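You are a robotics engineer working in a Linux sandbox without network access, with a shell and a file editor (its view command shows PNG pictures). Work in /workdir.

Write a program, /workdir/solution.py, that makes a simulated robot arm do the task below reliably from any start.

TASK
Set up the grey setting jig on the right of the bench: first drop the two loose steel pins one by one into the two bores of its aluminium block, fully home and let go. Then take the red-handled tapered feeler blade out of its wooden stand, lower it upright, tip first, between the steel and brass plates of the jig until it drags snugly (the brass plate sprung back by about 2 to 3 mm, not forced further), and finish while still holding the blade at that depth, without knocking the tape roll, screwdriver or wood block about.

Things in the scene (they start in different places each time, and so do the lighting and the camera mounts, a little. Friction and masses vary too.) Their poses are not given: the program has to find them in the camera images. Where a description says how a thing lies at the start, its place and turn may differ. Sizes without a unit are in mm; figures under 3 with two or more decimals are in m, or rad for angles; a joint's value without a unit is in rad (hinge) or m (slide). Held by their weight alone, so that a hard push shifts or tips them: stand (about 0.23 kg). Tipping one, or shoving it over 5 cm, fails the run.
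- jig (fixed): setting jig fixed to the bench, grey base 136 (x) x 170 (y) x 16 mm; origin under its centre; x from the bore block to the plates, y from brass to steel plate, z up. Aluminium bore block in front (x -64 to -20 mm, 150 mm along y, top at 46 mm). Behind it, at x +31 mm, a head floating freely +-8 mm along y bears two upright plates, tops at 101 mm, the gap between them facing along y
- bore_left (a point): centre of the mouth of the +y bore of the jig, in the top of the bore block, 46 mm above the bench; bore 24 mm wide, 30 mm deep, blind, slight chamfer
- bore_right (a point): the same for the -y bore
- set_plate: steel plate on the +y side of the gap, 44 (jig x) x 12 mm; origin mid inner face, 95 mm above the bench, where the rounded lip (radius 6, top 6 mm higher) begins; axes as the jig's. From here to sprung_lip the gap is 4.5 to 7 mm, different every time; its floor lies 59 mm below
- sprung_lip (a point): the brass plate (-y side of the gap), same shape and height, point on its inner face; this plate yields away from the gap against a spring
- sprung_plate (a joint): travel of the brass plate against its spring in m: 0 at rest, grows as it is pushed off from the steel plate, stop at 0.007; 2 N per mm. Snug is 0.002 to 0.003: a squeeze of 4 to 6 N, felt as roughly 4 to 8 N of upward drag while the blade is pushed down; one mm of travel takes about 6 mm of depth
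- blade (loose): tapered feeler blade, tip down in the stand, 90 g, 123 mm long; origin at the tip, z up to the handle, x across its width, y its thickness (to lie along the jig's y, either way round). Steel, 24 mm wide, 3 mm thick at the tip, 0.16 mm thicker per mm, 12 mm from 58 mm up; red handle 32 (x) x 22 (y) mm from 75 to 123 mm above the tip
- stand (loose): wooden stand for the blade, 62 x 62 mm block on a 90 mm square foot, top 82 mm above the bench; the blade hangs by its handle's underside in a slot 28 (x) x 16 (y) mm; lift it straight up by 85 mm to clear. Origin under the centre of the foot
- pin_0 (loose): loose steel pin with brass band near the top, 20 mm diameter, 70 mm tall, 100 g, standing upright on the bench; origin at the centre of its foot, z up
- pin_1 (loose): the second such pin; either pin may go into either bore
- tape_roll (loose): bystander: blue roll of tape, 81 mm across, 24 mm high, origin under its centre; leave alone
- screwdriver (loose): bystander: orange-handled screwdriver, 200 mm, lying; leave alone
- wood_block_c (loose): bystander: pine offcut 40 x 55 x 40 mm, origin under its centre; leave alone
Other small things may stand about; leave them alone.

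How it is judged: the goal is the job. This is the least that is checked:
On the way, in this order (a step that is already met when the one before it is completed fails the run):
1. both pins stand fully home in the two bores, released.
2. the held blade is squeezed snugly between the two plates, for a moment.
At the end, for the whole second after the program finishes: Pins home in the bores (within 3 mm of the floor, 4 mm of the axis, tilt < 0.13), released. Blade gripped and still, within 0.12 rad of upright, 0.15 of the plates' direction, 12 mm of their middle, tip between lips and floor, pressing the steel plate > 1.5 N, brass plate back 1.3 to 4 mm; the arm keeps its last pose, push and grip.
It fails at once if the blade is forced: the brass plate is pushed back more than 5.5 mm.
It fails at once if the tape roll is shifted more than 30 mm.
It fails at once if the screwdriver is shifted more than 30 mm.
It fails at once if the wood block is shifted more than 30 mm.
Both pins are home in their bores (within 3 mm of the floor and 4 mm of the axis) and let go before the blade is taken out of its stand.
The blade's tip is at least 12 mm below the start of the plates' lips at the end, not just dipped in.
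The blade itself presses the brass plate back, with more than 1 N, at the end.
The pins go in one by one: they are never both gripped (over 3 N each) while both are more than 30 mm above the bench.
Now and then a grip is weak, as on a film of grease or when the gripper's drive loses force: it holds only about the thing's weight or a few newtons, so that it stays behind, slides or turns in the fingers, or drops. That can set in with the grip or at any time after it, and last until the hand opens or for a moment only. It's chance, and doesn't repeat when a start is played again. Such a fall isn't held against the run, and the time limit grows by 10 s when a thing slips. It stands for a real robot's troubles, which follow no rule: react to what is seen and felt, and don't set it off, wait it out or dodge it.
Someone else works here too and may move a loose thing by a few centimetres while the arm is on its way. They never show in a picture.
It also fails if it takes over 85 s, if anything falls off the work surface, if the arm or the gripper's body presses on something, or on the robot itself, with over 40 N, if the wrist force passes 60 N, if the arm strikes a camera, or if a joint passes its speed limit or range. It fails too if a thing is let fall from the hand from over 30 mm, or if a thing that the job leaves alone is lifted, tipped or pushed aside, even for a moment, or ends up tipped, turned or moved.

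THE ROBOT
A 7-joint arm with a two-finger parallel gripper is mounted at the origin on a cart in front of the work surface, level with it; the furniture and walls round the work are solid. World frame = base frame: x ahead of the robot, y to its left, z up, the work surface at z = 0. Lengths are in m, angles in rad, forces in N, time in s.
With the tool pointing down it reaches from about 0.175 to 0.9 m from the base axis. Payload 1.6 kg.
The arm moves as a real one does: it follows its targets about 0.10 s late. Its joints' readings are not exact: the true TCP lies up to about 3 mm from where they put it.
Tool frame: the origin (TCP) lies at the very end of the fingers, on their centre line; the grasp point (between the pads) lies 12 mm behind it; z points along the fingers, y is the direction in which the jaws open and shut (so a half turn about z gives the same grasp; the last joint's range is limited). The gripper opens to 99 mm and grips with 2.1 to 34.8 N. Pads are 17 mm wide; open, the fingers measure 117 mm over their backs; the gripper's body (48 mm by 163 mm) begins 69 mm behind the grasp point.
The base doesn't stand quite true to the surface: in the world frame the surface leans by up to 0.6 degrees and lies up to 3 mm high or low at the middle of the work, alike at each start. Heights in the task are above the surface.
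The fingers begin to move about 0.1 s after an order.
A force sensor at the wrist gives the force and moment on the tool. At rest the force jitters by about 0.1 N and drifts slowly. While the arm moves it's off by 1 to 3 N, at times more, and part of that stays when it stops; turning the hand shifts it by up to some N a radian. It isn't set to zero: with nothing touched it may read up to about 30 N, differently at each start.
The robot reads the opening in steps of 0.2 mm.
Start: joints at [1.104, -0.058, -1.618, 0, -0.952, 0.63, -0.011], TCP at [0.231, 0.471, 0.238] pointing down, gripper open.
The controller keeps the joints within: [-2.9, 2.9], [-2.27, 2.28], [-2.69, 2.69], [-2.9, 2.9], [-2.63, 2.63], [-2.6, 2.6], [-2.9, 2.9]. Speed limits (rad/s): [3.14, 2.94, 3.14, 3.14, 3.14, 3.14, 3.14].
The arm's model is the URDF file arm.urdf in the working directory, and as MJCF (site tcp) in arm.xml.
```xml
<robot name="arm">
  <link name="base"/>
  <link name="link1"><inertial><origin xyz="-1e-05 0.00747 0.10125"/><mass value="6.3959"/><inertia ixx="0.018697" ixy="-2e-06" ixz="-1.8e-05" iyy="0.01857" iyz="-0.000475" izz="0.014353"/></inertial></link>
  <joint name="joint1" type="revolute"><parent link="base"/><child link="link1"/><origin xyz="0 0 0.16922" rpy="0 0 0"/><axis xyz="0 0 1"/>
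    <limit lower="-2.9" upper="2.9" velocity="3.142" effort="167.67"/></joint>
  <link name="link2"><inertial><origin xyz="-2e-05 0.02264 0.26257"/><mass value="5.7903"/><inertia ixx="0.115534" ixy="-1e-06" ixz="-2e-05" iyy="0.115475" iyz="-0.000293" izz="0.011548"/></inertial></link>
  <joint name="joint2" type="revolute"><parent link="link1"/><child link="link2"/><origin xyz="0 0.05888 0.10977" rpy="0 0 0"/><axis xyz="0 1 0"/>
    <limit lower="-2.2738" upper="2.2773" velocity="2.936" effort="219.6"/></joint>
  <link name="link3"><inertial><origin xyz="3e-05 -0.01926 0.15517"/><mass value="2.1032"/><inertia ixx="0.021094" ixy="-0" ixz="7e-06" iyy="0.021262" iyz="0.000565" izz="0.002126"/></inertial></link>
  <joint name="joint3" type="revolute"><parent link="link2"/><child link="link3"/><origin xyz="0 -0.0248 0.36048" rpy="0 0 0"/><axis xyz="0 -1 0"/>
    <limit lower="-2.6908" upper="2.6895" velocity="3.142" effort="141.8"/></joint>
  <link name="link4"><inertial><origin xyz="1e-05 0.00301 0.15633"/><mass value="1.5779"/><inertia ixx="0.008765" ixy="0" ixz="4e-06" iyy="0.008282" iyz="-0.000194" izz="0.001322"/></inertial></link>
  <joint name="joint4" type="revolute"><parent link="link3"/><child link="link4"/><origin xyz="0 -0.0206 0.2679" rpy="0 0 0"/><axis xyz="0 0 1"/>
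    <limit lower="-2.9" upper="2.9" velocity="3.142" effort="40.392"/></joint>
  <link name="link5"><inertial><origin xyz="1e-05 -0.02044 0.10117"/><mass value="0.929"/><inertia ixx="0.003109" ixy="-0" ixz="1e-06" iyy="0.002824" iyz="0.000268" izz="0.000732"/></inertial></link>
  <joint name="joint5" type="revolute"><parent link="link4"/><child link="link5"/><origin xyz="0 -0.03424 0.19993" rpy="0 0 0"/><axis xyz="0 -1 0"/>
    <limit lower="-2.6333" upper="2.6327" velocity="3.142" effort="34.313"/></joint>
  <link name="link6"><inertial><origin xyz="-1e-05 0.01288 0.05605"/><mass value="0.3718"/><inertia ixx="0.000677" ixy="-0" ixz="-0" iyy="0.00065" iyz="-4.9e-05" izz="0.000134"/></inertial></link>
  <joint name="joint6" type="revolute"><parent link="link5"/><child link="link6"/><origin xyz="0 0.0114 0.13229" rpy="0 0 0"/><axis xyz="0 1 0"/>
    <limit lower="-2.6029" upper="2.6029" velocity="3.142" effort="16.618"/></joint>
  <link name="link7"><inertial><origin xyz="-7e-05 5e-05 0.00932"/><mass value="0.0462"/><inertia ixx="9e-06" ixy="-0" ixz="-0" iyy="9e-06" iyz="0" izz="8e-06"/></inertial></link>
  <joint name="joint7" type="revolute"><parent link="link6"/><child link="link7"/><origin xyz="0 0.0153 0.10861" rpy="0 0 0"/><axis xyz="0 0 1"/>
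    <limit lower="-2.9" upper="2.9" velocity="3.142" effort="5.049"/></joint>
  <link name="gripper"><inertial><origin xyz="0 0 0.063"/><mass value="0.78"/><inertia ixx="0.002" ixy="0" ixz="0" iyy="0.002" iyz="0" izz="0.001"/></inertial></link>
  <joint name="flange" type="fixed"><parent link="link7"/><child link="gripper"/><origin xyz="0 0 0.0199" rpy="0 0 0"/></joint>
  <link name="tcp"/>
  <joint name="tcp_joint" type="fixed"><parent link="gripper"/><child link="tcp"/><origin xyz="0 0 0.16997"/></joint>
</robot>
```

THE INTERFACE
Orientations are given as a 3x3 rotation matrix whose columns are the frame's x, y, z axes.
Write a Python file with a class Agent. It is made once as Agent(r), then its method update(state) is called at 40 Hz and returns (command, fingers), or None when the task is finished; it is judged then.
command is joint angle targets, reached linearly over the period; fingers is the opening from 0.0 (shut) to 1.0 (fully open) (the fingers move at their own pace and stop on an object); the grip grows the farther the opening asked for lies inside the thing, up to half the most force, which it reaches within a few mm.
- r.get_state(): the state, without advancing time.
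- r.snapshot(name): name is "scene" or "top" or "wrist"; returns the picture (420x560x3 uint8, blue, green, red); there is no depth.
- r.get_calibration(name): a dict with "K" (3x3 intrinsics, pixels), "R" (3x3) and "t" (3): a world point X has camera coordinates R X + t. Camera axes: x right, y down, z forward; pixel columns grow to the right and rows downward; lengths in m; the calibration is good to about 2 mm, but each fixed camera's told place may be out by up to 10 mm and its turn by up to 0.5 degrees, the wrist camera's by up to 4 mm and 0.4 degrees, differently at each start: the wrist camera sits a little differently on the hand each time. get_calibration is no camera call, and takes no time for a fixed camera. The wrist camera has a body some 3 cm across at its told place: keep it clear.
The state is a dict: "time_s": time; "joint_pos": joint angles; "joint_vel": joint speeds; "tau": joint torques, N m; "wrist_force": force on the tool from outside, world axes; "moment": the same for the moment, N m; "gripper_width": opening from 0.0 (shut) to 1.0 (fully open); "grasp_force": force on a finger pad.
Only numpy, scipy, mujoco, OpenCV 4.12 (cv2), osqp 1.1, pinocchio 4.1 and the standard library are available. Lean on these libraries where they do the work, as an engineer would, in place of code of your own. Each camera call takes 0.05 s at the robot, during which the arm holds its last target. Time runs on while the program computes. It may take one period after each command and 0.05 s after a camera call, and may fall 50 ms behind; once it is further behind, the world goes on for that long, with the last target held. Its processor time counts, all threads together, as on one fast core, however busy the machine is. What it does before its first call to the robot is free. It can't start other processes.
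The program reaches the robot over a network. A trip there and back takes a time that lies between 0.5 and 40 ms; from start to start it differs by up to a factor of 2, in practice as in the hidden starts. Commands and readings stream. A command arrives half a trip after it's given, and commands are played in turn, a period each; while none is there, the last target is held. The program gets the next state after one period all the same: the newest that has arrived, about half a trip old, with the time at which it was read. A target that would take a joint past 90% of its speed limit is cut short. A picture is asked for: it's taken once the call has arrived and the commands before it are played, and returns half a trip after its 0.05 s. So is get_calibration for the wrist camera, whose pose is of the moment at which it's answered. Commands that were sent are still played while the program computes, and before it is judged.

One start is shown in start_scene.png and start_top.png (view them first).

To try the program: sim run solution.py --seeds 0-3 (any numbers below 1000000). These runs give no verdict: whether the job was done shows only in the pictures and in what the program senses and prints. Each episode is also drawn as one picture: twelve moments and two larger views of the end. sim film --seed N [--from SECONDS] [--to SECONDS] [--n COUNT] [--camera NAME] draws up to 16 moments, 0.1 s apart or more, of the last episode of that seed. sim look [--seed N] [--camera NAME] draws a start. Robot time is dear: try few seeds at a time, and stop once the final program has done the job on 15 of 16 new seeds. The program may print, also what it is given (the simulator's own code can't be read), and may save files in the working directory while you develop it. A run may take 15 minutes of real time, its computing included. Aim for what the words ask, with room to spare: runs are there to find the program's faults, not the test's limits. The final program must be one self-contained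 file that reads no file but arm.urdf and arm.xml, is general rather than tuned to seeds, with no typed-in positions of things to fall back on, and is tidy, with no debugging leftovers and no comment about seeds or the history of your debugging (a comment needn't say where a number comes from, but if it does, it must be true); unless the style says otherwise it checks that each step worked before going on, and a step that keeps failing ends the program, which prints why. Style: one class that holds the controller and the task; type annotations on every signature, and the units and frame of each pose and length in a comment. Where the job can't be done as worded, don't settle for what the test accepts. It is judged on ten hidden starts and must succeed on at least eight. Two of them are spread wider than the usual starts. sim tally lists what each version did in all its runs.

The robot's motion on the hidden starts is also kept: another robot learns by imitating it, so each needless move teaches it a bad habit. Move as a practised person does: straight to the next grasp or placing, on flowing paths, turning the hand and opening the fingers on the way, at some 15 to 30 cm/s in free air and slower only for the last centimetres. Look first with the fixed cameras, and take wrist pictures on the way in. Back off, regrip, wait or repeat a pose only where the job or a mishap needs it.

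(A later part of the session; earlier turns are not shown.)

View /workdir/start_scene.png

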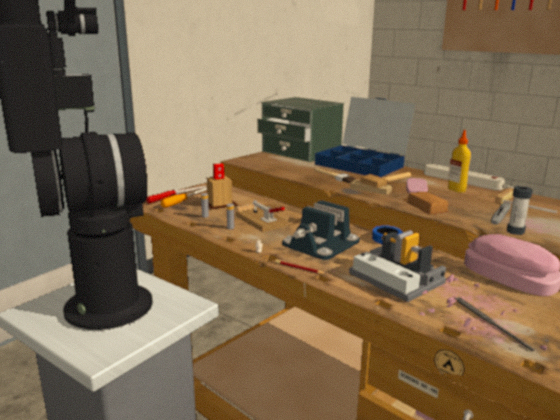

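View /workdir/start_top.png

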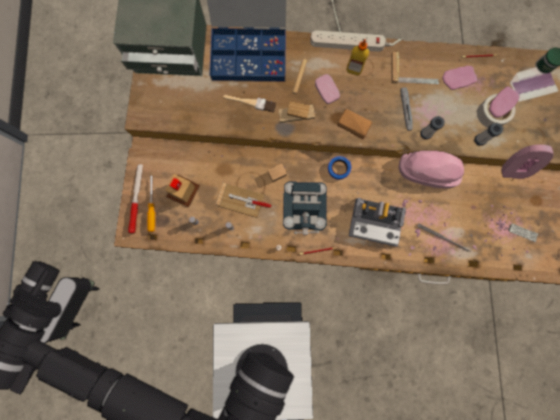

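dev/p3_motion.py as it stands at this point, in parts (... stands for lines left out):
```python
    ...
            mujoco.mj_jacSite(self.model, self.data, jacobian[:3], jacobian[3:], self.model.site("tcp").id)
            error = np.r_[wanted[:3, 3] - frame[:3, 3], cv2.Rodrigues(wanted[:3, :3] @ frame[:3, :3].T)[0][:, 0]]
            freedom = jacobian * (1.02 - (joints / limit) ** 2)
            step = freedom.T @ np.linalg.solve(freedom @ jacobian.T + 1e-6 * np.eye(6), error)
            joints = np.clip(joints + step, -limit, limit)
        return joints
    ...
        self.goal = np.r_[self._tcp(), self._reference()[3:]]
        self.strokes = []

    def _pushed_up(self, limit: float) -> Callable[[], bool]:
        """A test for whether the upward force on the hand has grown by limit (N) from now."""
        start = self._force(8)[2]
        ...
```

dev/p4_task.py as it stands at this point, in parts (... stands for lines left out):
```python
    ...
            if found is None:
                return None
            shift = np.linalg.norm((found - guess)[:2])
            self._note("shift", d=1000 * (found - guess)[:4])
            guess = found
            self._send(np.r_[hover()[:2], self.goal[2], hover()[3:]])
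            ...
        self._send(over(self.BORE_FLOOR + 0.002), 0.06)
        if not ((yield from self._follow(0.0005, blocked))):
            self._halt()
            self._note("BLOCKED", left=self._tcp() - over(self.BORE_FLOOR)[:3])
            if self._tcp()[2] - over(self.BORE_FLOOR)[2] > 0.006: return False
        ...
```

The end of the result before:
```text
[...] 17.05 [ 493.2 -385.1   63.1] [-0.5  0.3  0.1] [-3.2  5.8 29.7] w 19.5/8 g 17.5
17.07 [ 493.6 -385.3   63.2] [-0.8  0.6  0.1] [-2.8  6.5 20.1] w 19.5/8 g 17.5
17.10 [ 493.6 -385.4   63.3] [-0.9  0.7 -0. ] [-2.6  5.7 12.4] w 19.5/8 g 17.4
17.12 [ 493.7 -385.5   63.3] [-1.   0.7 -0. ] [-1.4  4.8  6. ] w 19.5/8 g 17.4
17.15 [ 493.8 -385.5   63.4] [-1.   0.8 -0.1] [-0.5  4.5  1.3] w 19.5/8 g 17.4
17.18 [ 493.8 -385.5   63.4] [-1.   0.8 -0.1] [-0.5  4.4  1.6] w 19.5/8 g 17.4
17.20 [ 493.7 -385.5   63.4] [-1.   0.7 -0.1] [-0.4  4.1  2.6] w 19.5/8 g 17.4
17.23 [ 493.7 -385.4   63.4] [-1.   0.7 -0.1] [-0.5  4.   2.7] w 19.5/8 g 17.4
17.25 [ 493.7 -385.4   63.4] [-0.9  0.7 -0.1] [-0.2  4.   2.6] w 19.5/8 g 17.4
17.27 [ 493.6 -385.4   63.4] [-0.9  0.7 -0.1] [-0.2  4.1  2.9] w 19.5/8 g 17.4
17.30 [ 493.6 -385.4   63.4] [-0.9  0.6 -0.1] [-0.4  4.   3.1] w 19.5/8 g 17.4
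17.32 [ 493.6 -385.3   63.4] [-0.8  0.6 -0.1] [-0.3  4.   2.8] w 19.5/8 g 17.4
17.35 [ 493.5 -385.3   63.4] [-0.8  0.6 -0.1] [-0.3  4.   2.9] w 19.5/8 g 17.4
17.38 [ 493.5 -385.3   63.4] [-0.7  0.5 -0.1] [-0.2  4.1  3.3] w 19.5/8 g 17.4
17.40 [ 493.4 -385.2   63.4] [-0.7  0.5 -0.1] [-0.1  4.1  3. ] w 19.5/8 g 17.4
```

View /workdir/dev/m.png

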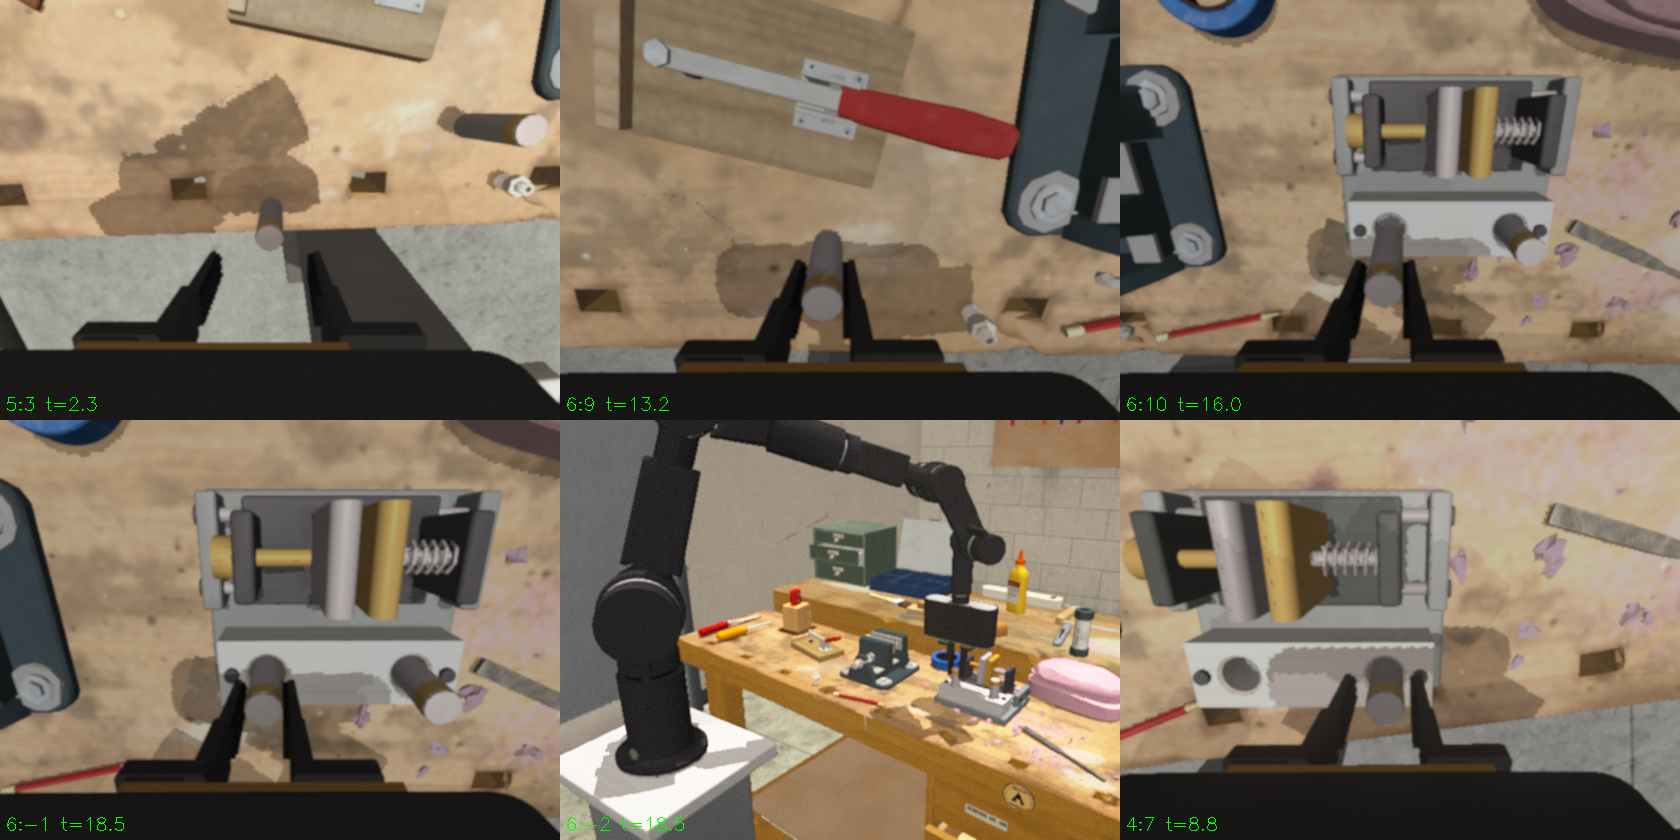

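```bash
cd /workdir/dev; cat > p4_task.py <<'E'
    # ------------------------------------------------------------------ the task

    def _run(self) -> Step:
        """Look, seat both pins, set the blade."""
        self.joints = np.array(self.state["joint_pos"])
        self.goal = self._pose(self._hand_frame(self.joints))
        top = self._fixed_view("top")
        self.jig = self._spot_jig(top)
        self.clutter = self._spot_clutter(top)
        self.blade, pins = self._survey(top, self._fixed_view("scene"))
        self.pins = sorted(pins[:2], key=lambda pin: -np.linalg.norm((pin - self.jig)[:2]))
        self._calibrate_wrist()
        yield from self._persist(self._take_pin, lambda: self._seat_pin(-self.BORE_Y))
        yield from self._persist(self._take_pin, lambda: self._seat_pin(self.BORE_Y))
        yield from self._persist(self._take_blade, self._set_blade)

    def _persist(self, take: Callable[[], Step], put: Callable[[], Step]) -> Step:
        """Take a thing and put it in place until that works. Each of the two returns None or what went wrong."""
        for _ in range(self.TRIES):
            trouble = (yield from take()) or (yield from put())
            if not trouble:
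                return
            print(f"{self.state['time_s']:.1f} s: {trouble}")
        raise RuntimeError(f"{self.TRIES} tries failed, the last because {trouble}")

    def _take_pin(self) -> Step:
        """Grip the next pin."""
        if self.missing is not None or not self.pins:
            pin = yield from self._search(self._see_stray_pin, "pin")
            if pin[4]:
                return (yield from self._take_lying(pin, self.pin_parts, self.PIN_GRASP + 0.012))
            self.pins.insert(0, pin)
        pin, others, yaw = self.pins[0], self.pins[1:], self.jig[3]
        for look in range(self.TRIES):
            yaw = self._pin_yaw(pin, others, yaw)
            hover = np.r_[pin[:3] + (0, 0, self.PIN_LENGTH + self.HOVER), yaw, 0, 0]
            if look and np.linalg.norm((hover - self.goal)[:2]) < self.ONE_LOOK_RANGE:
                break
            yield from self._go_empty(hover)
            seen = self._see_pins(self._wrist_view()[0], pin, len(self.pins))
            if not seen:
                self.missing = self.pins.pop(0)[:2]
                return "no pin stands where one was expected"
            pin, *others = seen
        self.pins.sort(key=lambda guess: np.linalg.norm(guess - pin))
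        self.pins[0] = pin
        trouble = yield from self._take_upright(hover, pin, self.pin_parts, self.PIN_GRASP)
        if not trouble:
            self.pins.pop(0)
        return trouble

    def _pin_yaw(self, pin: Pose, others: Sequence[Pose], wanted: float) -> float:
        """Hand yaw nearest the wanted one that keeps fingers and palm off the pin's neighbours (all world)."""
        fingers, palm = (0.012, self.APPROACH_OPENING / 2 + 0.01), (0.024, 0.082)  # m, half sizes along hand x, y
        neighbours = [(other, self.PIN_RADIUS, fingers) for other in others]  # pose, radius (m), part at risk
        neighbours += [(self.blade, 0.044, fingers), (self.blade, 0.02, palm)]
        yaws = np.append(self.jig[3] + np.linspace(-1.6, 1.6, 65), wanted)
        cost = abs(yaws - wanted)
        for pose, radius, half_size in neighbours:
            offset = complex(*(pose - pin)[:2]) * np.exp(-1j * yaws)
            gap = np.linalg.norm((abs(np.c_[offset.real, offset.imag]) - half_size).clip(0), axis=1) - radius
            cost += 200 * (0.016 - gap).clip(0)
        return yaws[cost.argmin()]

    def _take_blade(self) -> Step:
        """Grip the blade by its handle."""
        if self.missing is not None:
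            blade, handle = yield from self._search(self._see_stray_blade, "blade")
            return (yield from self._take_lying(blade, [handle], self.BLADE_GRASP + 0.008))
        for look in range(self.TRIES):
            yaw = self._nearest_turn(self.blade[3], self.jig[3], np.pi)
            hover = np.r_[self.blade[:3] + (0, 0, self.HANDLE_SPAN[1] + self.HOVER), yaw, 0, 0]
            if look and np.linalg.norm((hover - self.goal)[:2]) < self.ONE_LOOK_RANGE:
                break
            yield from self._go_empty(hover)
            seen = self._see_blade(self._wrist_view()[0], self.blade)
            if seen is None:
                self.missing = self.blade[:2]
                return "the blade is not in its stand"
            self.blade = seen
        return (yield from self._take_upright(hover, self.blade, [self.handle], self.BLADE_GRASP))

    def _take_upright(self, hover: Pose, thing: Pose, parts: Sequence[Array], height: float) -> Step:
        """Come down by way of the hover pose and grip a thing (both world) at a height (m) above its origin."""
        self._send(np.r_[hover[:2], self.goal[2], hover[3:]])
        yield from self._follow(0.015)
        self._send_height(thing[2] + height, 0.2)
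        return (yield from self._close_on(np.r_[thing[:3], hover[3:]], parts))

    def _close_on(self, thing: Pose, parts: Sequence[Array]) -> Step:
        """Finish the approach, grip the thing (world pose) and measure how it sits in the hand."""
        self.source, self.held_parts, self.held_width = thing, parts, np.ptp(parts[0][:, 1])
        if not (yield from self._follow(0.001, self._bumped)):
            self._halt()
            trouble = "the fingers met something on the way down"
        elif not (yield from self._grip()):
            trouble = "the fingers did not close on the thing"
        else:
            view, hand = self._wrist_view()
            in_hand = np.linalg.inv(hand) @ self._frame(thing)
            self.held = np.array([in_hand[0, 3], 0, in_hand[2, 3], 0, np.arctan2(in_hand[0, 2], in_hand[2, 2]), 0])
            self._see_held(view[0])
            return None
        yield from self._release(self.held_width + 0.02)
        self._send_height(self.goal[2] + 0.06)
        yield from self._follow(0.01)
        return trouble

    def _seat_pin(self, bore_y: float) -> Step:
        """Carry the held pin to the bore at jig y = bore_y (m), lower it in and let go."""
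        bore = self._on_jig(self.BORE_X, bore_y, self.BLOCK_TOP)
        yaw = np.arctan2(bore[1], bore[0]) if self._held_sideways() else self.jig[3]
        nudge = np.zeros(3)  # m, world

        def over(foot: float) -> Pose:
            """Hand pose (world) with the pin's foot on the bore's axis at jig z = foot (m)."""
            return self._hand_pose_for(self._on_jig(self.BORE_X, bore_y, foot) + nudge, yaw)

        entry = self.BLOCK_TOP + 0.014  # m, jig z
        yield from self._carry(over(entry + (0.004 if self.jig_measured else 0.022)), over(self.CLEAR_HEIGHT)[2], 0.06)
        for _ in range(self.TRIES):
            if self._dropped():
                break
            self._look_at_jig([self.pin])
            self._send(over(entry))
            yield from self._follow(0.006, self._dropped)
            lowest = over(self.BORE_FLOOR + 0.0015)
            lowest[2] = max(lowest[2], self.jig[2] + self.BLOCK_TOP + 0.006)
            self._send(lowest, 0.06)
            if (yield from self._follow(0.0005, lambda: self._bumped() or self._dropped())):
                break
            push = (self._force(0, 1) - self._force(4, 8)) * (1, 1, 0)
            self._halt()
            yield from self._wait(0.15)
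            if self._dropped() or self._tcp()[2] < over(self.BLOCK_TOP - 0.010)[2]:
                break
            nudge += 0.001 * push / max(np.linalg.norm(push), 1.0)
            self._send(over(entry))
            yield from self._follow()
        else:
            raise RuntimeError("the pin keeps catching on the rim of its bore")
        if self._dropped() and np.linalg.norm((self._tcp() - over(entry)[:3])[:2]) > 0.02:
            if self._note_drop():
                self.pins.insert(0, self.source * (1, 1, 1, 0, 0, 0))
            return "the pin slipped out of the fingers"
        yield from self._release(self.APPROACH_OPENING)
        for _ in range(3):
            if self._see_home(self._wrist_view()[0], bore_y):
                return None
            self._send_height(self.goal[2] + 0.025)
            yield from self._follow()
        self.missing = bore[:2]
        return "the pin is not home in its bore"

    def _set_blade(self) -> Step:
        """Carry the held blade to the plates and lower it until the brass plate has sprung back far enough."""
        across = self.held_width > self.HANDLE_THICKNESS + 0.005  # gripped over its width, after a fall
        yaw = self.jig[3]
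        if across:
            yaw = self._nearest_turn(yaw + np.pi / 2, np.arctan2(self.jig[1], self.jig[0]), np.pi)
        shapes = [*self.held_parts, self.steel[:, (1, 0, 2)] if across else self.steel]

        def over(tip: float) -> Pose:
            """Hand pose (world) with the blade's tip in line with the gap at jig z = tip (m)."""
            return self._hand_pose_for(self._on_jig(self.PLATES_X, self.faces.mean(), tip), yaw)

        yield from self._carry(over(self.LIP_Z + 0.025), over(self.CLEAR_HEIGHT + 0.012)[2], 0.035)
        if not self._dropped():
            self._look_at_jig(shapes)
            gap = np.ptp(self.faces)
            if not gap:
                raise RuntimeError("the gap between the plates could not be measured")
            depth = (gap + self.SNUG_TRAVEL + self.CONTACT_GIVE - self.TIP_THICKNESS) / self.TAPER  # m below the lips
            self._note("insert", depth=depth, z0=over(self.LIP_Z)[2])
            self._send(over(self.LIP_Z + 0.012))
            yield from self._follow(0.014, self._dropped)
            yield from self._wedge(over, depth, gap, shapes)
        if self._dropped():
            self._note_drop()
            return "the blade slipped out of the fingers"
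        return None

    def _wedge(self, over: Callable[[float], Pose], depth: float, gap: float, shapes: Sequence[Array]) -> Step:
        """Push the blade's tip to a depth (m) and correct that until the gap at rest (m) is seen to have grown snug.

        The drag depends on friction, so it serves only as a guard. Returns early if the blade is dropped.
        """
        free = self._force(0, 6)[2]
        for _ in range(self.TRIES):
            self._send(over(self.LIP_Z - depth), 0.03)
            if not (yield from self._follow(0, lambda: self._force(0, 2)[2] - free > self.MAX_DRAG or self._dropped())):
                self._halt()
            if not (yield from self._wait(0.1, self._dropped)):
                return
            before = self.held.copy()
            faces = self._see_plates(self._view_past_held(shapes), (gap - 0.0005, gap + 0.005))
            depth = over(self.LIP_Z)[2] - self._tcp()[2]
            travel = self.TIP_THICKNESS + self.TAPER * depth - self.CONTACT_GIVE - gap
            self._note("wedge", by_depth=1000 * travel, seen=0 if faces is None else 1000 * (np.ptp(faces) - gap), drag=self._force(0, 6)[2] - free)
            if faces is not None and abs(np.ptp(faces) - gap - travel) < 0.001:
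                travel = 0.3 * travel + 0.7 * (np.ptp(faces) - gap)
            if np.linalg.norm((self.held - before)[:3]) > 0.002 or self.state["grasp_force"] < self.FIRM_GRIP:
                yield from self._release(self.held_width + 0.003)
                yield from self._grip()
            elif abs(travel - self.SNUG_TRAVEL) < 0.0004:
                print(f"Done: blade {1000 * depth:.0f} mm deep, brass plate back {1000 * travel:.1f} mm")
                return
            elif depth < 0.005:
                self._send(over(self.LIP_Z + 0.015))
                yield from self._follow()
                self._look_at_jig(shapes)
            depth = min(depth + (self.SNUG_TRAVEL - travel) / self.TAPER, self.LIP_Z - self.GAP_FLOOR - 0.008)
        raise RuntimeError("the blade does not come to sit snugly between the plates")

    # ------------------------------------------------------------------ after a thing has slipped out

    def _note_drop(self) -> bool:
        """Slow to a stop. True if the thing stayed where it was gripped; otherwise it is noted as missing."""
        self._brake()
        stayed = not self.source[4] and np.linalg.norm((self._tcp() - self.source[:3])[:2]) < 0.01
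        self.missing = None if stayed else self._tcp()[:2]
        return stayed

    def _search(self, see: Callable[[View], Any], name: str) -> Step:
        """Look from above where the thing went missing, then to either side; returns what see finds."""
        self.jaws = self.APPROACH_OPENING
        x, y = self.goal[:2] if self.missing is None else self.missing
        self.missing = None
        for ahead, aside in ((0.0, 0.0), (0.06, -0.16), (0.06, 0.16), (0.0, 0.4), (0.0, -0.4)):  # m, world x and y
            yield from self._go_empty(np.array([x + ahead, np.clip(y + aside, -0.5, 0.5), self.SEARCH_HEIGHT, 0, 0, 0]))
            if (found := see(self._wrist_view()[0])) is not None:
                return found
        raise RuntimeError(f"the {name} is nowhere to be seen on the open bench")

    def _take_lying(self, thing: Pose, parts: Sequence[Array], along: float) -> Step:
        """Grip a lying thing (world pose) at z = along (m) of its own frame, once it is at rest."""
        self.held_width = np.ptp(parts[0][:, 1])
        for _ in range(2 * self.TRIES):
            grasp = self._lying_grasp(thing, along)
            yield from self._go_empty(np.r_[grasp[:2], self.CLEAR_HEIGHT, grasp[3:]])
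            self.jaws = self.held_width + 0.014
            before, thing = thing, self._see_lying(self._wrist_view()[0], parts, thing[:2])[1]
            if thing is None:
                self.missing = before[:2]
                return "the fallen thing has rolled out of sight"
            if np.linalg.norm((thing - before)[:2]) < 0.004:
                break
        grasp = self._lying_grasp(thing, along)
        self._send(np.r_[grasp[:2], self.goal[2], grasp[3:]])
        yield from self._follow(0.005)
        self._send_height(grasp[2] + 0.028, 0.12)
        if (yield from self._follow(0.005, self._bumped)):
            self._send(grasp, 0.03)
        trouble = yield from self._close_on(thing, parts)
        self.missing = thing[:2] if trouble else None
        return trouble

    def _lying_grasp(self, thing: Pose, along: float) -> Pose:
        """Hand pose (world) for a lying thing, leaning towards its top end as far as the fixtures allow."""
        point = self._place(self._frame(thing), np.array([[0, 0, along]]))[0]
        yaw = self._nearest_turn(thing[3], np.arctan2(point[1], point[0]) + 0.1 * np.sign(self.goal[3]), 2 * np.pi)
        tops = np.vstack([self.clutter, self.blade[:3] + self.stand[-1] + (0, 0, 0.04)])
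        for lean in (0.5, 0.35, 0.2):  # rad
            grasp = np.r_[point, yaw, lean, 0]
            grasp[:3] -= 0.004 * self._frame(grasp)[:3, 2]
            x, y, z = self._place(np.linalg.inv(self._frame(grasp)), tops).T  # m, hand frame
            on_palm = (abs(x) < 0.03) & (abs(y) < 0.085) & (z > 0.075)
            on_camera = (x > 0) & (x < 0.11) & (abs(y) < 0.04) & (z > 0.12)
            if not (on_palm | on_camera).any():
                break
        self._note("lean", pose=grasp, hit=(on_palm.sum(), on_camera.sum()))
        return grasp

    # ------------------------------------------------------------------ moves

    def _arc(self, goal: Pose, height: float, corner: float, unless: Callable[[], bool]) -> Step:
        """Up to a TCP height (m), over and down to a hand pose (world) in one flow; False if it was cut short.

        The way over begins when corner (m) is left of the way up.
        """
        if np.linalg.norm((goal - self.goal)[:2]) > 0.06 or abs(goal[4] - self.goal[4]) > 0.3:
            height = max(height, goal[2])
            if self.goal[2] < height:
                self._send_height(height)
                if not (yield from self._follow(corner, unless)):
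                    return False
            for via in self._way_over(np.r_[goal[:2], height, goal[3:]]):
                self._send(via)
                if not (yield from self._follow(0.01 if via[4] or self._reference()[4] else 0.08, unless)):
                    return False
        self._send(goal)
        arrived = yield from self._follow(0.001, lambda: unless() or self._bumped(10))
        if not arrived and not unless():
            self._halt()
        return arrived

    def _way_over(self, goal: Pose) -> list[Pose]:
        """Hand poses (world) that lead to a goal. The wrist can lean far back only while it faces straight out."""
        start_back, goal_back = self.goal[4] < -0.6, goal[4] < -0.6
        if start_back == goal_back:
            return [goal]
        place = goal[:3] if goal_back else self.goal[:3]
        upright = np.r_[place, np.arctan2(place[1], place[0]), -0.1, 0]
        leaning = np.r_[upright[:4], min(self.goal[4], goal[4]), 0]
        return [upright, leaning, goal] if goal_back else [leaning, upright, goal]

    def _go_empty(self, goal: Pose) -> Step:
        """Bring the empty hand to a pose (world), setting the fingers on the way."""
        self.jaws = self.APPROACH_OPENING
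        yield from self._arc(goal, self.CLEAR_HEIGHT + 0.03, 0.06, lambda: False)

    def _carry(self, goal: Pose, height: float, corner: float) -> Step:
        """_arc with a thing in the hand; it backs off if the thing has slid down and touches early."""
        if not (yield from self._arc(goal, height, corner, self._dropped)) and not self._dropped():
            self._send_height(self.goal[2] + 0.02)
            yield from self._follow(0.001, self._dropped)

E
python3 - <<'E'
from ed import *
f='p3_motion.py'
method(f,'_force','''
    def _force(self, newest: int, oldest: int) -> Array:
        """Wrist force (N, world axes, not zeroed), averaged over readings counted back from now."""
        return np.mean([state["wrist_force"] for state in list(self.history)[::-1][newest:oldest]], axis=0)

    def _bumped(self, limit: float = 6.0) -> bool:
        """Whether the upward force on the hand has just jumped by the limit (N)."""
        return self._force(0, 1)[2] - self._force(4, 8)[2] > limit

    def _dropped(self) -> bool:
        """Whether the fingers have closed past the thing they held."""
        return self._opening() < self.held_width - 0.004

    def _held_sideways(self) -> bool:
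        """Whether the thing lies so far across the fingers that the hand must lean back to hold it upright."""
        return self.held[4] > 0.6
''')
method(f,'_pushed_up','''
    def _brake(self) -> None:
        """Cut the strokes under way short so that the hand slows smoothly to a stop."""
        for i, (start, cruise, change) in enumerate(self.strokes):
            share = np.clip((self.clock - start) / cruise, 0.01, 1)
            self.strokes[i] = start, share * cruise, share * change
            self.goal = self.goal - (1 - share) * change
''')
method(f,'_grip','''
    def _grip(self) -> Step:
        """Close the fingers, anew if the grip feels weak; whether they stopped at the thing's width."""
        for attempt in range(3):
            if attempt:
                yield from self._release(self.held_width + 0.004)
            self.jaws = self.held_width - 0.012
            if not (yield from self._wait(0.7, lambda: self.state["grasp_force"] > self.FIRM_GRIP or self._dropped())):
                break
        yield from self._wait(0.2, lambda: self._opening() < self.held_width + 0.001)
        return abs(self._opening() - self.held_width) < 0.003
''')
method(f,'_release','''
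    def _release(self, opening: float) -> Step:
        """Open the fingers to an opening (m) and return as soon as they are off the thing."""
        self.jaws = opening
        yield from self._wait(1.0, lambda: self._opening() > min(self.held_width + 0.005, opening - 0.001))
''')
rep(f,"+ 1e-6 * np.eye(6)","+ 1e-4 * np.eye(6)")
rep('p1_head.py',"CLEAR_HEIGHT = 0.125","CLEAR_HEIGHT = 0.132","    TRIES = 5\n",'''    HOVER = 0.028  # m from the fingertips down to a thing's top at the wrist look
    ONE_LOOK_RANGE = 0.04  # m; a thing found farther than this from its expected place gets a second look
    SEARCH_HEIGHT = 0.21  # m, world z of the TCP when looking for a fallen thing
    FIRM_GRIP, MAX_DRAG = 12.0, 8.0  # N on a pad; N upward on the blade
    TRIES = 5
''',"        self.seated: list[float] = []  # m, jig y of the bores that hold a pin\n",'''        self.clutter = np.zeros((0, 3))  # m, world points on top of the bench's fixtures
        self.missing: Array | None = None  # m, world x, y at which the thing being handled was lost
        self.source = np.zeros(6)  # world pose of the held thing when it was gripped
        self.held_parts: Sequence[Array] = []
        self.held_width = 0.0  # m along hand y
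''',"        self.jig_measured = False\n","        self.jig_measured = False\n        self.faces = np.zeros(2)  # m, jig y of the inner faces of the steel and the brass plate at rest\n",
"world poses of loose pins and look-alikes, likeliest first","world poses of the loose pins, the next one first",
'''    @staticmethod
    def _place(''','''    @staticmethod
    def _pose(frame: Array) -> Pose:
        """Pose of a 4x4 transform (m)."""
        return np.r_[frame[:3, 3], Rotation.from_matrix(frame[:3, :3]).as_euler("ZYX")]

    @staticmethod
    def _place(''')
f='p2_vision.py'
method(f,'_see_pin','''
    @staticmethod
    def _peaks(poses: Array, scores: Array, floor: float, count: int) -> list[Pose]:
        """Up to count poses (any one frame) that score above the floor and lie 2 cm apart, best first."""
        peaks, scores = [], scores.copy()
        while len(peaks) < count and scores.max() > floor:
            peaks.append(poses[scores.argmax()])
            scores[np.linalg.norm((poses - peaks[-1])[:, :2], axis=1) < 0.021] = floor
        return peaks

    def _see_pins(self, view: View, guess: Pose, count: int) -> list[Pose]:
        """World poses of up to count upright pins round the guess, nearest first."""
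        grey = self._greyness(view[0])
        poses = self._grid(guess, {0: (0.08, 0.005), 1: (0.08, 0.005)})
        peaks = self._peaks(poses, self._match(grey, view[1], self.pin[::2], poses), 0.12, 5)
        pins: list[Pose] = []
        for peak in sorted(peaks, key=lambda pose: np.linalg.norm(pose - guess)):
            if len(pins) < count and all(np.linalg.norm(peak - pin) > 0.025 for pin in pins):
                merit, pose = self._refine(view, grey, self.pin_parts, peak, 0)
                pins += [pose] * (merit > 0)
        return pins
''')
rep(f,"        return self._refine(view, red, [self.handle], pose, (0.005, 0.005, 0.002, 0.1, 0, 0))","        merit, pose = self._refine(view, red, [self.handle], pose, 0.1)\n        return pose if merit > 0 else None")
method(f,'_refine','''
    def _refine(self, view: View, colour: Array, parts: Sequence[Array], rough: Pose,
                turn: float) -> tuple[float, Pose]:
        """A merit, above 0 if edges and colour bear the thing out, and its exact world pose.

        turn is the standard deviation (rad) of the rough pose's yaw.
        """
        start = self._search_edges(view, parts, self._grid(rough, {0: (0.009, 0.001), 1: (0.009, 0.001)}))
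        pose, support = self._fit_parts(view, parts, start, (0.005, 0.005, 0.002, turn, 0, 0))
        score = self._match(colour, view[1], np.vstack(parts), pose[None])[0]
        self._note("refine", score=score, support=support, pose=pose)
        return float(support + 0.4 * score - 0.78), pose

    def _blobs(self, view: View, colour: Array, height: float) -> Array:
        """World poses, at z = height (m), along the middles of the colour's finger-wide patches off the jig."""
        depth = cv2.distanceTransform((colour > 0.45).astype(np.uint8), cv2.DIST_L2, 3)  # px
        rows, columns = np.nonzero((depth >= cv2.dilate(depth, np.ones((3, 3))) - 0.4) & (depth > 4) & (depth < 24))
        points = self._unproject(view[1], np.c_[np.r_[columns, 0], np.r_[rows, 0]], height)
        points = np.unique(np.round(points / 0.004), axis=0) * 0.004
        poses = np.c_[points, np.tile((height, 0, 0, 0), (len(points), 1))]
        on_jig = (abs(self._place(np.linalg.inv(self._frame(self.jig)), poses[:, :3])[:, :2]) < (0.068, 0.085)).all(1)
        return poses[self._in_workspace(points) & ~on_jig]

    def _see_lying(self, view: View, parts: Sequence[Array], near: Array | None = None) -> tuple[float, Pose | None]:
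        """Merit and world pose of a pin or handle lying with its x axis down, if given near a world x, y (m)."""
        colour = self._greyness(view[0]) if parts is self.pin_parts else self._redness(view[0])
        middle = (0, 0, parts[0][:, 2].mean())  # m, the thing's frame
        centred = [part - middle for part in parts]
        spots = self._blobs(view, colour, parts[0][:, 0].max() + self.jig[2] / 2)
        if near is not None:
            spots = spots[np.linalg.norm(spots[:, :2] - near, axis=1) < 0.1 + middle[2]]
        turns = self._grid(np.array([0, 0, 0, 0, np.pi / 2, 0]), {3: (1.5, 0.15)})
        poses = (spots[:1500, None] + turns).reshape(-1, 6)
        best_merit, best = 0.0, None
        if len(poses):
            for peak in self._peaks(poses, self._match(colour, view[1], centred[0][::2], poses), 0.15, 5):
                for flip in (0, np.pi):
                    merit, pose = self._refine(view, colour, centred, peak + (0, 0, 0, flip, 0, 0), 0.15)
                    pose[:3] -= self._frame(pose)[:3, :3] @ middle
                    if parts is not self.pin_parts:
                        steel = self.steel if parts[0] is self.handle else self.steel[:, (1, 0, 2)]
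                        merit += self._match(self._greyness(view[0]), view[1], steel, pose[None])[0] - 0.2
                    if merit > best_merit:
                        best_merit, best = merit, pose
        self._note("lying", merit=best_merit, pose=np.zeros(1) if best is None else best)
        return best_merit, best

    def _see_stray_pin(self, view: View) -> Pose | None:
        """World pose of a pin anywhere in sight, lying or upright, other than those already known."""
        found = [self._see_lying(view, self.pin_parts)]
        grey = self._greyness(view[0])
        poses = self._blobs(view, grey, self.PIN_LENGTH) * (1, 1, 0, 0, 0, 0)
        for known in self.pins:
            poses = poses[np.linalg.norm(poses - known, axis=1) > 0.03]
        if len(poses):
            peaks = self._peaks(poses, self._match(grey, view[1], self.pin[::2], poses), 0.15, 4)
            found += [self._refine(view, grey, self.pin_parts, peak, 0) for peak in peaks]
        return max(found, key=lambda entry: entry[0])[1]

    def _see_stray_blade(self, view: View) -> tuple[Pose, Array] | None:
        """World pose of the lying blade and its handle's shape, with x and y swapped if it lies flat."""
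        found = [(*self._see_lying(view, [handle]), handle) for handle in (self.handle[:, (1, 0, 2)], self.handle)]
        _, pose, handle = max(found, key=lambda entry: entry[0])
        return None if pose is None else (pose, handle)
''')
rep(f,'''    def _see_jig(self, view: View) -> bool:
        """Update the jig's world pose from the bore block's outline and its two screw heads."""''','''    def _see_jig(self, view: View) -> Pose | None:
        """World pose of the jig from the bore block's outline and its two screw heads."""''','''        if support > 0.4:
            self.jig, self.jig_measured = pose, True
        return support > 0.4
''','''        return pose if support > 0.4 else None
''',"    # ------------------------------------------------------------------ measuring with",'''    def _spot_clutter(self, top: View) -> Array:
        """World points (m) over the large grey things on the bench, which are taken to be as tall as the jig."""
        height = self.LIP_Z + self.LIP_RADIUS
        large = cv2.morphologyEx((self._greyness(top[0]) > 0.5).astype(np.uint8), cv2.MORPH_OPEN, np.ones((9, 9)))
        _, labels, stats, _ = cv2.connectedComponentsWithStats(large)
        rows, columns = np.nonzero((stats[:, cv2.CC_STAT_AREA] < 8000)[labels[::3, ::3]])  # px; the floor is larger
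        points = self._unproject(top[1], 3 * np.c_[np.r_[columns, 0], np.r_[rows, 0]], height / 2)
        return np.c_[points, np.full(len(points), height)]

    # ------------------------------------------------------------------ measuring with''')
method(f,'_see_held','''
    def _see_home(self, view: View, bore_y: float) -> bool:
        """Whether a pin's head shows where it must when the pin stands on the floor of the bore at jig y (m)."""
        home, head = np.r_[self._on_jig(self.BORE_X, bore_y, self.BORE_FLOOR), 0, 0, 0], self.pin_parts[1:]
        start = self._search_edges(view, head, self._grid(home, {0: (0.007, 0.001), 1: (0.007, 0.001)}))
        pose, support = self._fit_parts(view, head, start, (0.002, 0.002, 0, 0, 0, 0))
        self._note("home", support=support, d=(pose - home)[:2] * 1000)
        return support > 0.5 and np.linalg.norm(pose - home) < 0.0045

    def _see_held(self, image: Array) -> None:
        """Update the pose (hand frame) of the thing in the fingers, which may have slid or turned in them."""
        view, spread = (image, self.wrist_projection), (0.0015, 0.0005, 0.0015, 0, 0.02, 0)  # m, rad
        pose, support = self._fit_parts(view, self.held_parts, self.held, spread)
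        if support < 0.75:
            pivot = np.array([0, 0, 0.012])  # m, hand frame, between the pads
            slips = self._grid(np.r_[pivot - (0, 0, 0.008), 0, 0, 0],
                               {0: (0.003, 0.003), 2: (0.027, 0.0015), 4: (0.4, 0.04)})
            origins = self._place(self._frame(slips), self.held[None, :3] - pivot)[:, 0]
            start = self._search_edges(view, self.held_parts, np.c_[origins, slips[:, 3:] + self.held[3:]])
            slipped, slipped_support = self._fit_parts(view, self.held_parts, start, spread)
            if slipped_support > support + 0.05:
                pose, support = slipped, slipped_support
        self._note("held", support=support, pose=pose, d=(pose - self.held) * 1000)
        if support > 0.5:
            self.held = pose

    def _view_past_held(self, shapes: Sequence[Array]) -> View:
        """A wrist picture (world frame) in which the held thing is measured and its shapes are then blanked out."""
        view, hand = self._wrist_view()
        self._see_held(view[0])
        for shape in shapes:
            self._hide(view, self._place(hand @ self._frame(self.held), shape), 1)
        return view

    def _look_at_jig(self, shapes: Sequence[Array]) -> None:
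        """Measure the held thing (given its shapes), the jig and the plates at rest."""
        view = self._view_past_held(shapes)
        jig = self._see_jig(view)
        if jig is None:
            if self.jig_measured:
                return
            raise RuntimeError("the wrist camera does not show the jig where the top camera did")
        if not self.jig_measured:
            top_error = (jig - self.jig) * (1, 1, 0, 0, 0, 0)  # m, world; much the same all over the bench
            self.pins, self.blade = [pin + top_error for pin in self.pins], self.blade + top_error
        self.jig, self.jig_measured = jig, True
        faces = self._see_plates(view, (0.004, 0.0075))
        if faces is not None and not (self._held_sideways() and self.faces.any()):
            self.faces = faces
''')
E
cat > build.sh <<'E'
cd /workdir; cat dev/p1_head.py dev/p4_task.py dev/p3_motion.py dev/p2_vision.py | grep -v 'self._note(' | sed -e :a -e '/^\n*$/{$d;N;ba' -e '}' > solution.py
E
sh build.sh; ./run.sh 5-6; python3 show.py 5,6 refine home plates wedge held| cut -c1-130
```

```bash
cd /workdir; cat > dev/t.py <<'E'
from off import *
N=[]; a._note=lambda n,**k:N.append((n,k))
# gap from the pin views against the blade view; false pins anywhere in sight
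for s in (0,2,3,4,7,8,9,10,11):
    L=load(s); g=[]
    for t,i,n,k in L['notes']:
        if n=='jig':
            a.jig=k['pose']; f=a._see_plates(view(L['pics'][i]),(.004,.0075)); g.append(None if f is None else round(np.ptp(f)*1000,2))
    print(s,*g[:-1])
    true=[k['pose'] for t,i,n,k in L['notes'] if n=='refine' and k['support']>.7]
    for i in range(3,len(L['pics'])-3):
        N.clear(); a.pins=[]; t=time.process_time(); v=view(L['pics'][i]); a._see_stray_pin(v); t=time.process_time()-t; b=a._see_stray_blade(v) if i<9 else None
        if b: print('   blade?',i,b[0],[k['merit'] for n,k in N if n=='lying'])
        for n,k in N[:15]:
            if n=='refine' and k['support']+.4*k['score']>.72 and (k['pose'][4]>1 or min(np.linalg.norm((k['pose']-q)[:2]) for q in true)>.025): print('   false',i,round(k['support'],2),round(k['score'],2),k['pose'].round(2),round(t,2))
E
python3 dev/t.py
```

```text
seed 5: ran (30.71 s)
  {'wrist_N': 2.05, 'joint_speed': 0.24}
  printed:
    Done: blade 38 mm deep, brass plate back 2.3 mm
seed 6: ran (32.08 s)
  {'wrist_N': 2.02, 'joint_speed': 0.2}
  printed:
    Done: blade 36 mm deep, brass plate back 2.5 mm
2 run
seed 5
 2.65 3 refine score=0.20000000298023224 support=0.86 pose=[ 0.403   0.1423 -0.0014  0.      0.      0.    ]
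 2.65 3 refine score=0.05000000074505806 support=0.24 pose=[ 0.3977  0.1647 -0.0001 -0.      0.     -0.    ]
 2.65 3 refine score=0.03999999910593033 support=0.1 pose=[ 0.3674  0.1032  0.0001  0.     -0.     -0.    ]
 2.65 3 refine score=0.09000000357627869 support=0.1 pose=[ 0.3793  0.2022 -0.     -0.      0.     -0.    ]
 2.65 3 refine score=-0.009999999776482582 support=0.0 pose=[0.3475 0.1974 0.     0.     0.     0.    ]
 3.76 4 held support=0.97 pose=[-0.0002 -0.     -0.0407 -0.      0.0022  0.    ] d=[-0.11 -0.03 -0.55 -0.    1.89  0.  ]
 7.47 5 held support=1.0 pose=[-0.0005 -0.0002 -0.041  -0.      0.0033  0.    ] d=[-0.32 -0.14 -0.32  0.    1.14  0.  ]
 7.47 5 plates sup=[0.85 0.93] faces=[ 5.65 -0.39] gap=6.04 brass=[-0.0007 -0.0061 -0.0001 -0.0004 -0.      0.0028]
 9.34 6 home support=0.79 d=[ 0.84 -0.05]
 12.40 7 refine score=0.4300000071525574 support=0.75 pose=[ 0.4518 -0.0282 -0.0014 -0.      0.      0.    ]
 13.51 8 held support=0.98 pose=[-0.0006 -0.     -0.0413 -0.      0.0036  0.    ] d=[-0.53 -0.   -1.2  -0.    3.37  0.  ]
 16.35 9 held support=0.93 pose=[-0.0006  0.     -0.0415 -0.      0.0009  0.    ] d=[ 0.05  0.03 -0.19  0.   -2.65  0.  ]
 16.35 9 plates sup=[0.62 0.7 ] faces=[ 5.2  -1.29] gap=6.48 brass=[-0.0007 -0.0072  0.     -0.0015 -0.     -0.0001]
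 17.74 10 home support=0.82 d=[ 0.58 -0.05]
 21.43 11 refine score=0.8799999952316284 support=0.9 pose=[ 0.6359  0.2956  0.006  -0.661  -0.      0.    ]
 22.57 12 held support=1.0 pose=[ 0.0007  0.     -0.0861 -0.     -0.003  -0.    ] d=[ 0.73  0.03  0.89 -0.   -3.19 -0.  ]
 26.78 13 held support=0.75 pose=[ 0.0012  0.     -0.0857 -0.     -0.004  -0.    ] d=[ 0.51 -0.02  0.42  0.   -0.95  0.  ]
 26.78 13 plates sup=[0.35 1.  ] faces=[ 5.41 -0.77] gap=6.19 brass=[-0.0009 -0.0068  0.0002 -0.0009 -0.     -0.0004]
 29.23 14 held support=0.89 pose=[ 0.0015  0.     -0.0855 -0.     -0.0067 -0.    ] d=[ 0.23  0.01  0.2  -0.   -2.7  -0.  ]
 29.23 14 plates sup=[0.51 1.  ] faces=[ 6.72 -1.72] gap=8.44 brass=[-0.0011 -0.0077  0.0002 -0.0004 -0.      0.0003]
 29.23 14 wedge by_depth=2.43 seen=2.26 drag=2.66
seed 6
 2.82 3 refine score=0.7099999785423279 support=0.86 pose=[ 0.4368  0.1169 -0.0016  0.      0.      0.    ]
 2.82 3 refine score=0.49000000953674316 support=0.99 pose=[ 0.4632  0.0397 -0.002  -0.      0.     -0.    ]
 3.96 4 held support=0.87 pose=[-0.0003 -0.     -0.0405 -0.      0.0082  0.    ] d=[-0.13 -0.05 -0.28 -0.    7.77  0.  ]
 7.72 5 held support=0.89 pose=[-0.0003  0.     -0.0404 -0.      0.0101  0.    ] d=[-0.02  0.08  0.07 -0.    1.86  0.  ]
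 7.72 5 plates sup=[0.7  0.94] faces=[5.95 0.46] gap=5.49 brass=[-0.0008 -0.0052 -0.0005  0.     -0.      0.0034]
 9.57 6 home support=0.79 d=[2.71 0.74]
 12.96 7 refine score=0.6800000071525574 support=0.91 pose=[ 0.4639  0.0388 -0.0012  0.      0.      0.    ]
 14.07 8 held support=0.98 pose=[-0.     -0.0001 -0.0404 -0.      0.0072  0.    ] d=[ 0.06 -0.1  -0.29 -0.    6.94  0.  ]
 17.28 9 held support=0.85 pose=[-0.0001 -0.     -0.0412 -0.      0.002   0.    ] d=[-0.03  0.08 -0.8  -0.   -5.13  0.  ]
 17.28 9 plates sup=[0.77 0.66] faces=[5.55 0.07] gap=5.48 brass=[-0.0008 -0.0058 -0.0003 -0.0011 -0.      0.0012]
 18.68 10 home support=0.81 d=[1.6  0.64]
 22.27 11 refine score=0.9300000071525574 support=0.96 pose=[ 0.6733  0.2327  0.0051  0.0256 -0.     -0.    ]
 23.43 12 held support=0.92 pose=[ 0.0007 -0.     -0.0859 -0.     -0.0053  0.    ] d=[ 0.81 -0.04  1.14 -0.   -5.47  0.  ]
 27.50 13 held support=0.83 pose=[ 0.0012  0.0001 -0.0854 -0.     -0.0068 -0.    ] d=[ 0.53  0.12  0.57 -0.   -1.48 -0.  ]
 27.50 13 plates sup=[0.5  0.98] faces=[5.69 0.28] gap=5.41 brass=[-0.0007 -0.0057  0.0001 -0.0003 -0.     -0.0001]
 29.77 14 held support=0.92 pose=[ 0.0017  0.     -0.085   0.     -0.0086 -0.    ] d=[ 0.46 -0.06  0.31  0.   -1.79  0.  ]
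 29.77 14 plates sup=[0.37 0.97] faces=[ 6.61 -0.75] gap=7.36 brass=[-0.0009 -0.0068  0.0002 -0.0002 -0.     -0.0006]
 29.77 14 wedge by_depth=2.42 seen=1.94 drag=2.06
 30.58 15 held support=0.83 pose=[ 0.0019  0.     -0.085   0.     -0.0105 -0.    ] d=[ 0.22 -0.01  0.04  0.   -1.98  0.  ]
 30.58 15 plates sup=[0.4 1. ] faces=[ 6.89 -0.87] gap=7.76 brass=[-0.0008 -0.0069  0.0002 -0.0002 -0.     -0.0007]
 30.58 15 wedge by_depth=2.83 seen=2.35 drag=2.48
```

```text
0 5.28 5.39 5.17 5.37
   false 6 0.72 0.41 [ 0.33 -0.31  0.01  1.46  1.57  0.  ] 0.08
   false 6 0.8 0.41 [ 0.34 -0.25  0.01  4.6   1.57  0.  ] 0.08
   false 9 0.7 0.37 [ 0.36 -0.06  0.01  1.5   1.57  0.  ] 0.1
   false 11 0.67 0.24 [ 0.32 -0.46  0.01  1.46  1.57  0.  ] 0.07
   false 14 0.61 0.61 [ 0.34 -0.21  0.01  1.45  1.57 -0.  ] 0.08
   false 14 0.59 0.53 [ 0.35 -0.15  0.01  4.61  1.57 -0.  ] 0.08
   false 14 0.65 0.57 [ 0.35 -0.16  0.01  4.6   1.57 -0.  ] 0.08
2 6.45 6.51 6.55 6.5
   false 4 0.67 0.41 [ 0.52 -0.08  0.01 -0.06  1.57 -0.  ] 0.1
   false 7 0.7 0.21 [ 0.32 -0.42  0.01  1.46  1.57  0.  ] 0.08
   false 7 0.71 0.16 [ 0.33 -0.36  0.01  4.61  1.57  0.  ] 0.08
   false 8 0.71 0.51 [ 0.37  0.07  0.01  1.47  1.57 -0.  ] 0.08
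   false 10 0.59 0.52 [ 0.34 -0.24  0.01  1.47  1.57  0.  ] 0.07
   false 10 0.66 0.53 [ 0.34 -0.17  0.01  4.62  1.57  0.  ] 0.07
   false 12 0.82 0.21 [0.71 0.42 0.01 3.1  1.57 0.  ] 0.07
3 6.4 6.58 6.37 6.42
   false 3 0.8 0.49 [ 0.48  0.25  0.01  2.05  1.57 -0.  ] 0.09
   false 4 0.6 0.53 [0.48 0.25 0.01 2.07 1.57 0.  ] 0.1
   false 5 0.69 0.26 [0.39 0.24 0.01 4.61 1.57 0.  ] 0.09
   false 6 0.87 0.22 [ 0.3  -0.56  0.01  1.47  1.57  0.  ] 0.08
   false 6 0.73 0.22 [ 0.31 -0.49  0.01  4.61  1.57  0.  ] 0.08
   false 7 0.74 0.38 [ 0.52 -0.23  0.01 -0.05  1.57  0.  ] 0.08
   false 7 0.58 0.42 [ 0.58 -0.23  0.01  3.09  1.57  0.  ] 0.08
   false 8 0.73 0.4 [ 0.33 -0.3   0.01  1.47  1.57  0.  ] 0.07
   false 8 0.88 0.36 [ 0.34 -0.23  0.01  4.62  1.57  0.  ] 0.07
   false 8 0.64 0.41 [ 0.34 -0.22  0.01 -1.66  1.57  0.  ] 0.07
   false 8 0.69 0.33 [ 0.34 -0.28  0.01  1.48  1.57  0.  ] 0.07
   false 11 0.85 0.19 [ 0.32 -0.45  0.01  1.46  1.57  0.  ] 0.07
   false 11 0.75 0.19 [ 0.32 -0.39  0.01  4.61  1.57  0.  ] 0.07
   false 16 0.64 0.33 [ 0.34 -0.21  0.01 -1.71  1.57  0.  ] 0.07
   false 16 0.69 0.27 [ 0.34 -0.24  0.01  4.56  1.57 -0.  ] 0.07
4 5.28 5.49 5.56 5.04
   blade? 3 [0.5781 0.0745 0.0142 4.4647 1.5708 0.    ] [0.0, 0.0, np.float32(0.051094096)]
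   false 5 0.65 0.25 [ 0.55 -0.23  0.01 -0.05  1.57  0.  ] 0.08
   false 7 0.57 0.42 [ 0.32 -0.36  0.01 -1.66  1.57  0.  ] 0.08
   false 7 0.76 0.35 [ 0.32 -0.42  0.01  1.47  1.57  0.  ] 0.08
   false 9 0.67 0.37 [ 0.34 -0.22  0.01  1.48  1.57  0.  ] 0.1
   false 9 0.59 0.38 [ 0.35 -0.16  0.01  4.62  1.57  0.  ] 0.1
   false 12 0.63 0.54 [ 0.6   0.43  0.01 -0.1   1.57 -0.  ] 0.07
   false 13 0.61 0.49 [0.38 0.18 0.01 1.48 1.57 0.  ] 0.09
   false 14 0.51 0.56 [ 0.36 -0.05  0.01  1.47  1.57  0.  ] 0.09
   false 14 0.5 0.56 [0.36 0.01 0.01 4.61 1.57 0.  ] 0.09
   false 14 0.63 0.49 [ 0.36 -0.03  0.01  1.47  1.57  0.  ] 0.09
   false 14 0.58 0.45 [0.37 0.05 0.01 4.62 1.57 0.  ] 0.09
7 5.25 5.38 5.55 5.69
   false 3 0.6 0.38 [ 0.38  0.17  0.01  1.47  1.57 -0.  ] 0.09
   false 3 0.79 0.35 [ 0.38  0.23  0.01  4.61  1.57 -0.  ] 0.09
   false 5 0.65 0.24 [ 0.32 -0.44  0.01  1.46  1.57  0.  ] 0.07
   false 5 0.61 0.35 [ 0.32 -0.38  0.01  4.6   1.57  0.  ] 0.07
   false 9 0.63 0.28 [ 0.36 -0.04  0.01  1.49  1.57  0.  ] 0.09
8 4.59 4.74 4.51 4.93
   false 4 0.55 0.44 [ 0.4  -0.    0.01  1.05  1.57 -0.  ] 0.09
   false 4 0.55 0.43 [ 0.44  0.06  0.01  4.19  1.57 -0.  ] 0.09
   false 4 0.8 0.23 [ 0.37  0.14  0.01  1.47  1.57 -0.  ] 0.09
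   false 4 0.79 0.24 [ 0.38  0.19  0.01  4.61  1.57 -0.  ] 0.09
   false 5 0.69 0.46 [ 0.31 -0.5   0.01 -1.66  1.57  0.  ] 0.06
   false 5 0.74 0.27 [ 0.3  -0.56  0.01  1.48  1.57  0.  ] 0.06
   false 11 0.84 0.31 [ 0.32 -0.4   0.01  1.46  1.57  0.  ] 0.07
   false 11 0.85 0.27 [ 0.33 -0.34  0.01  4.61  1.57  0.  ] 0.07
   false 14 0.72 0.43 [ 0.31 -0.54  0.01  1.47  1.57  0.  ] 0.07
   false 14 0.82 0.44 [ 0.31 -0.47  0.01  4.61  1.57  0.  ] 0.07
   false 15 0.59 0.38 [ 0.34 -0.27  0.01  4.64  1.57  0.  ] 0.07
9 6.44 6.72 6.64 6.34
   false 4 0.78 0.32 [ 0.35 -0.06  0.01  1.46  1.57  0.  ] 0.08
   false 4 0.79 0.32 [0.36 0.01 0.01 4.61 1.57 0.  ] 0.08
   false 15 0.76 0.36 [ 0.31 -0.35  0.01 -1.4   1.57  0.  ] 0.07
   false 15 0.81 0.41 [ 0.32 -0.42  0.01  1.73  1.57  0.  ] 0.07
   false 16 0.71 0.49 [ 0.35 -0.13  0.01 -1.66  1.57  0.  ] 0.09
10 4.97 4.95 5.12 4.99
   false 3 0.81 0.48 [0.49 0.23 0.01 1.75 1.57 0.  ] 0.09
   false 6 0.67 0.32 [ 0.45 -0.23  0.01 -0.04  1.57  0.  ] 0.07
   false 7 0.65 0.39 [ 0.33 -0.34  0.01  1.46  1.57 -0.  ] 0.07
   false 7 0.65 0.39 [ 0.33 -0.26  0.01  4.61  1.57 -0.  ] 0.07
   false 9 0.68 0.22 [0.37 0.03 0.01 1.49 1.57 0.  ] 0.08
   false 15 0.59 0.42 [ 0.33 -0.28  0.01  1.45  1.57 -0.  ] 0.06
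   false 15 0.75 0.42 [ 0.34 -0.21  0.01  4.59  1.57 -0.  ] 0.06
11 5.66 5.78 5.56 5.74
   false 3 0.67 0.41 [ 0.47  0.5   0.01  3.03  1.57 -0.  ] 0.1
   false 4 0.7 0.32 [0.37 0.03 0.01 1.48 1.57 0.  ] 0.09
   false 4 0.72 0.29 [0.37 0.1  0.01 4.62 1.57 0.  ] 0.09
   false 15 0.66 0.2 [ 0.41 -0.31  0.01  2.85  1.57 -0.  ] 0.09
```

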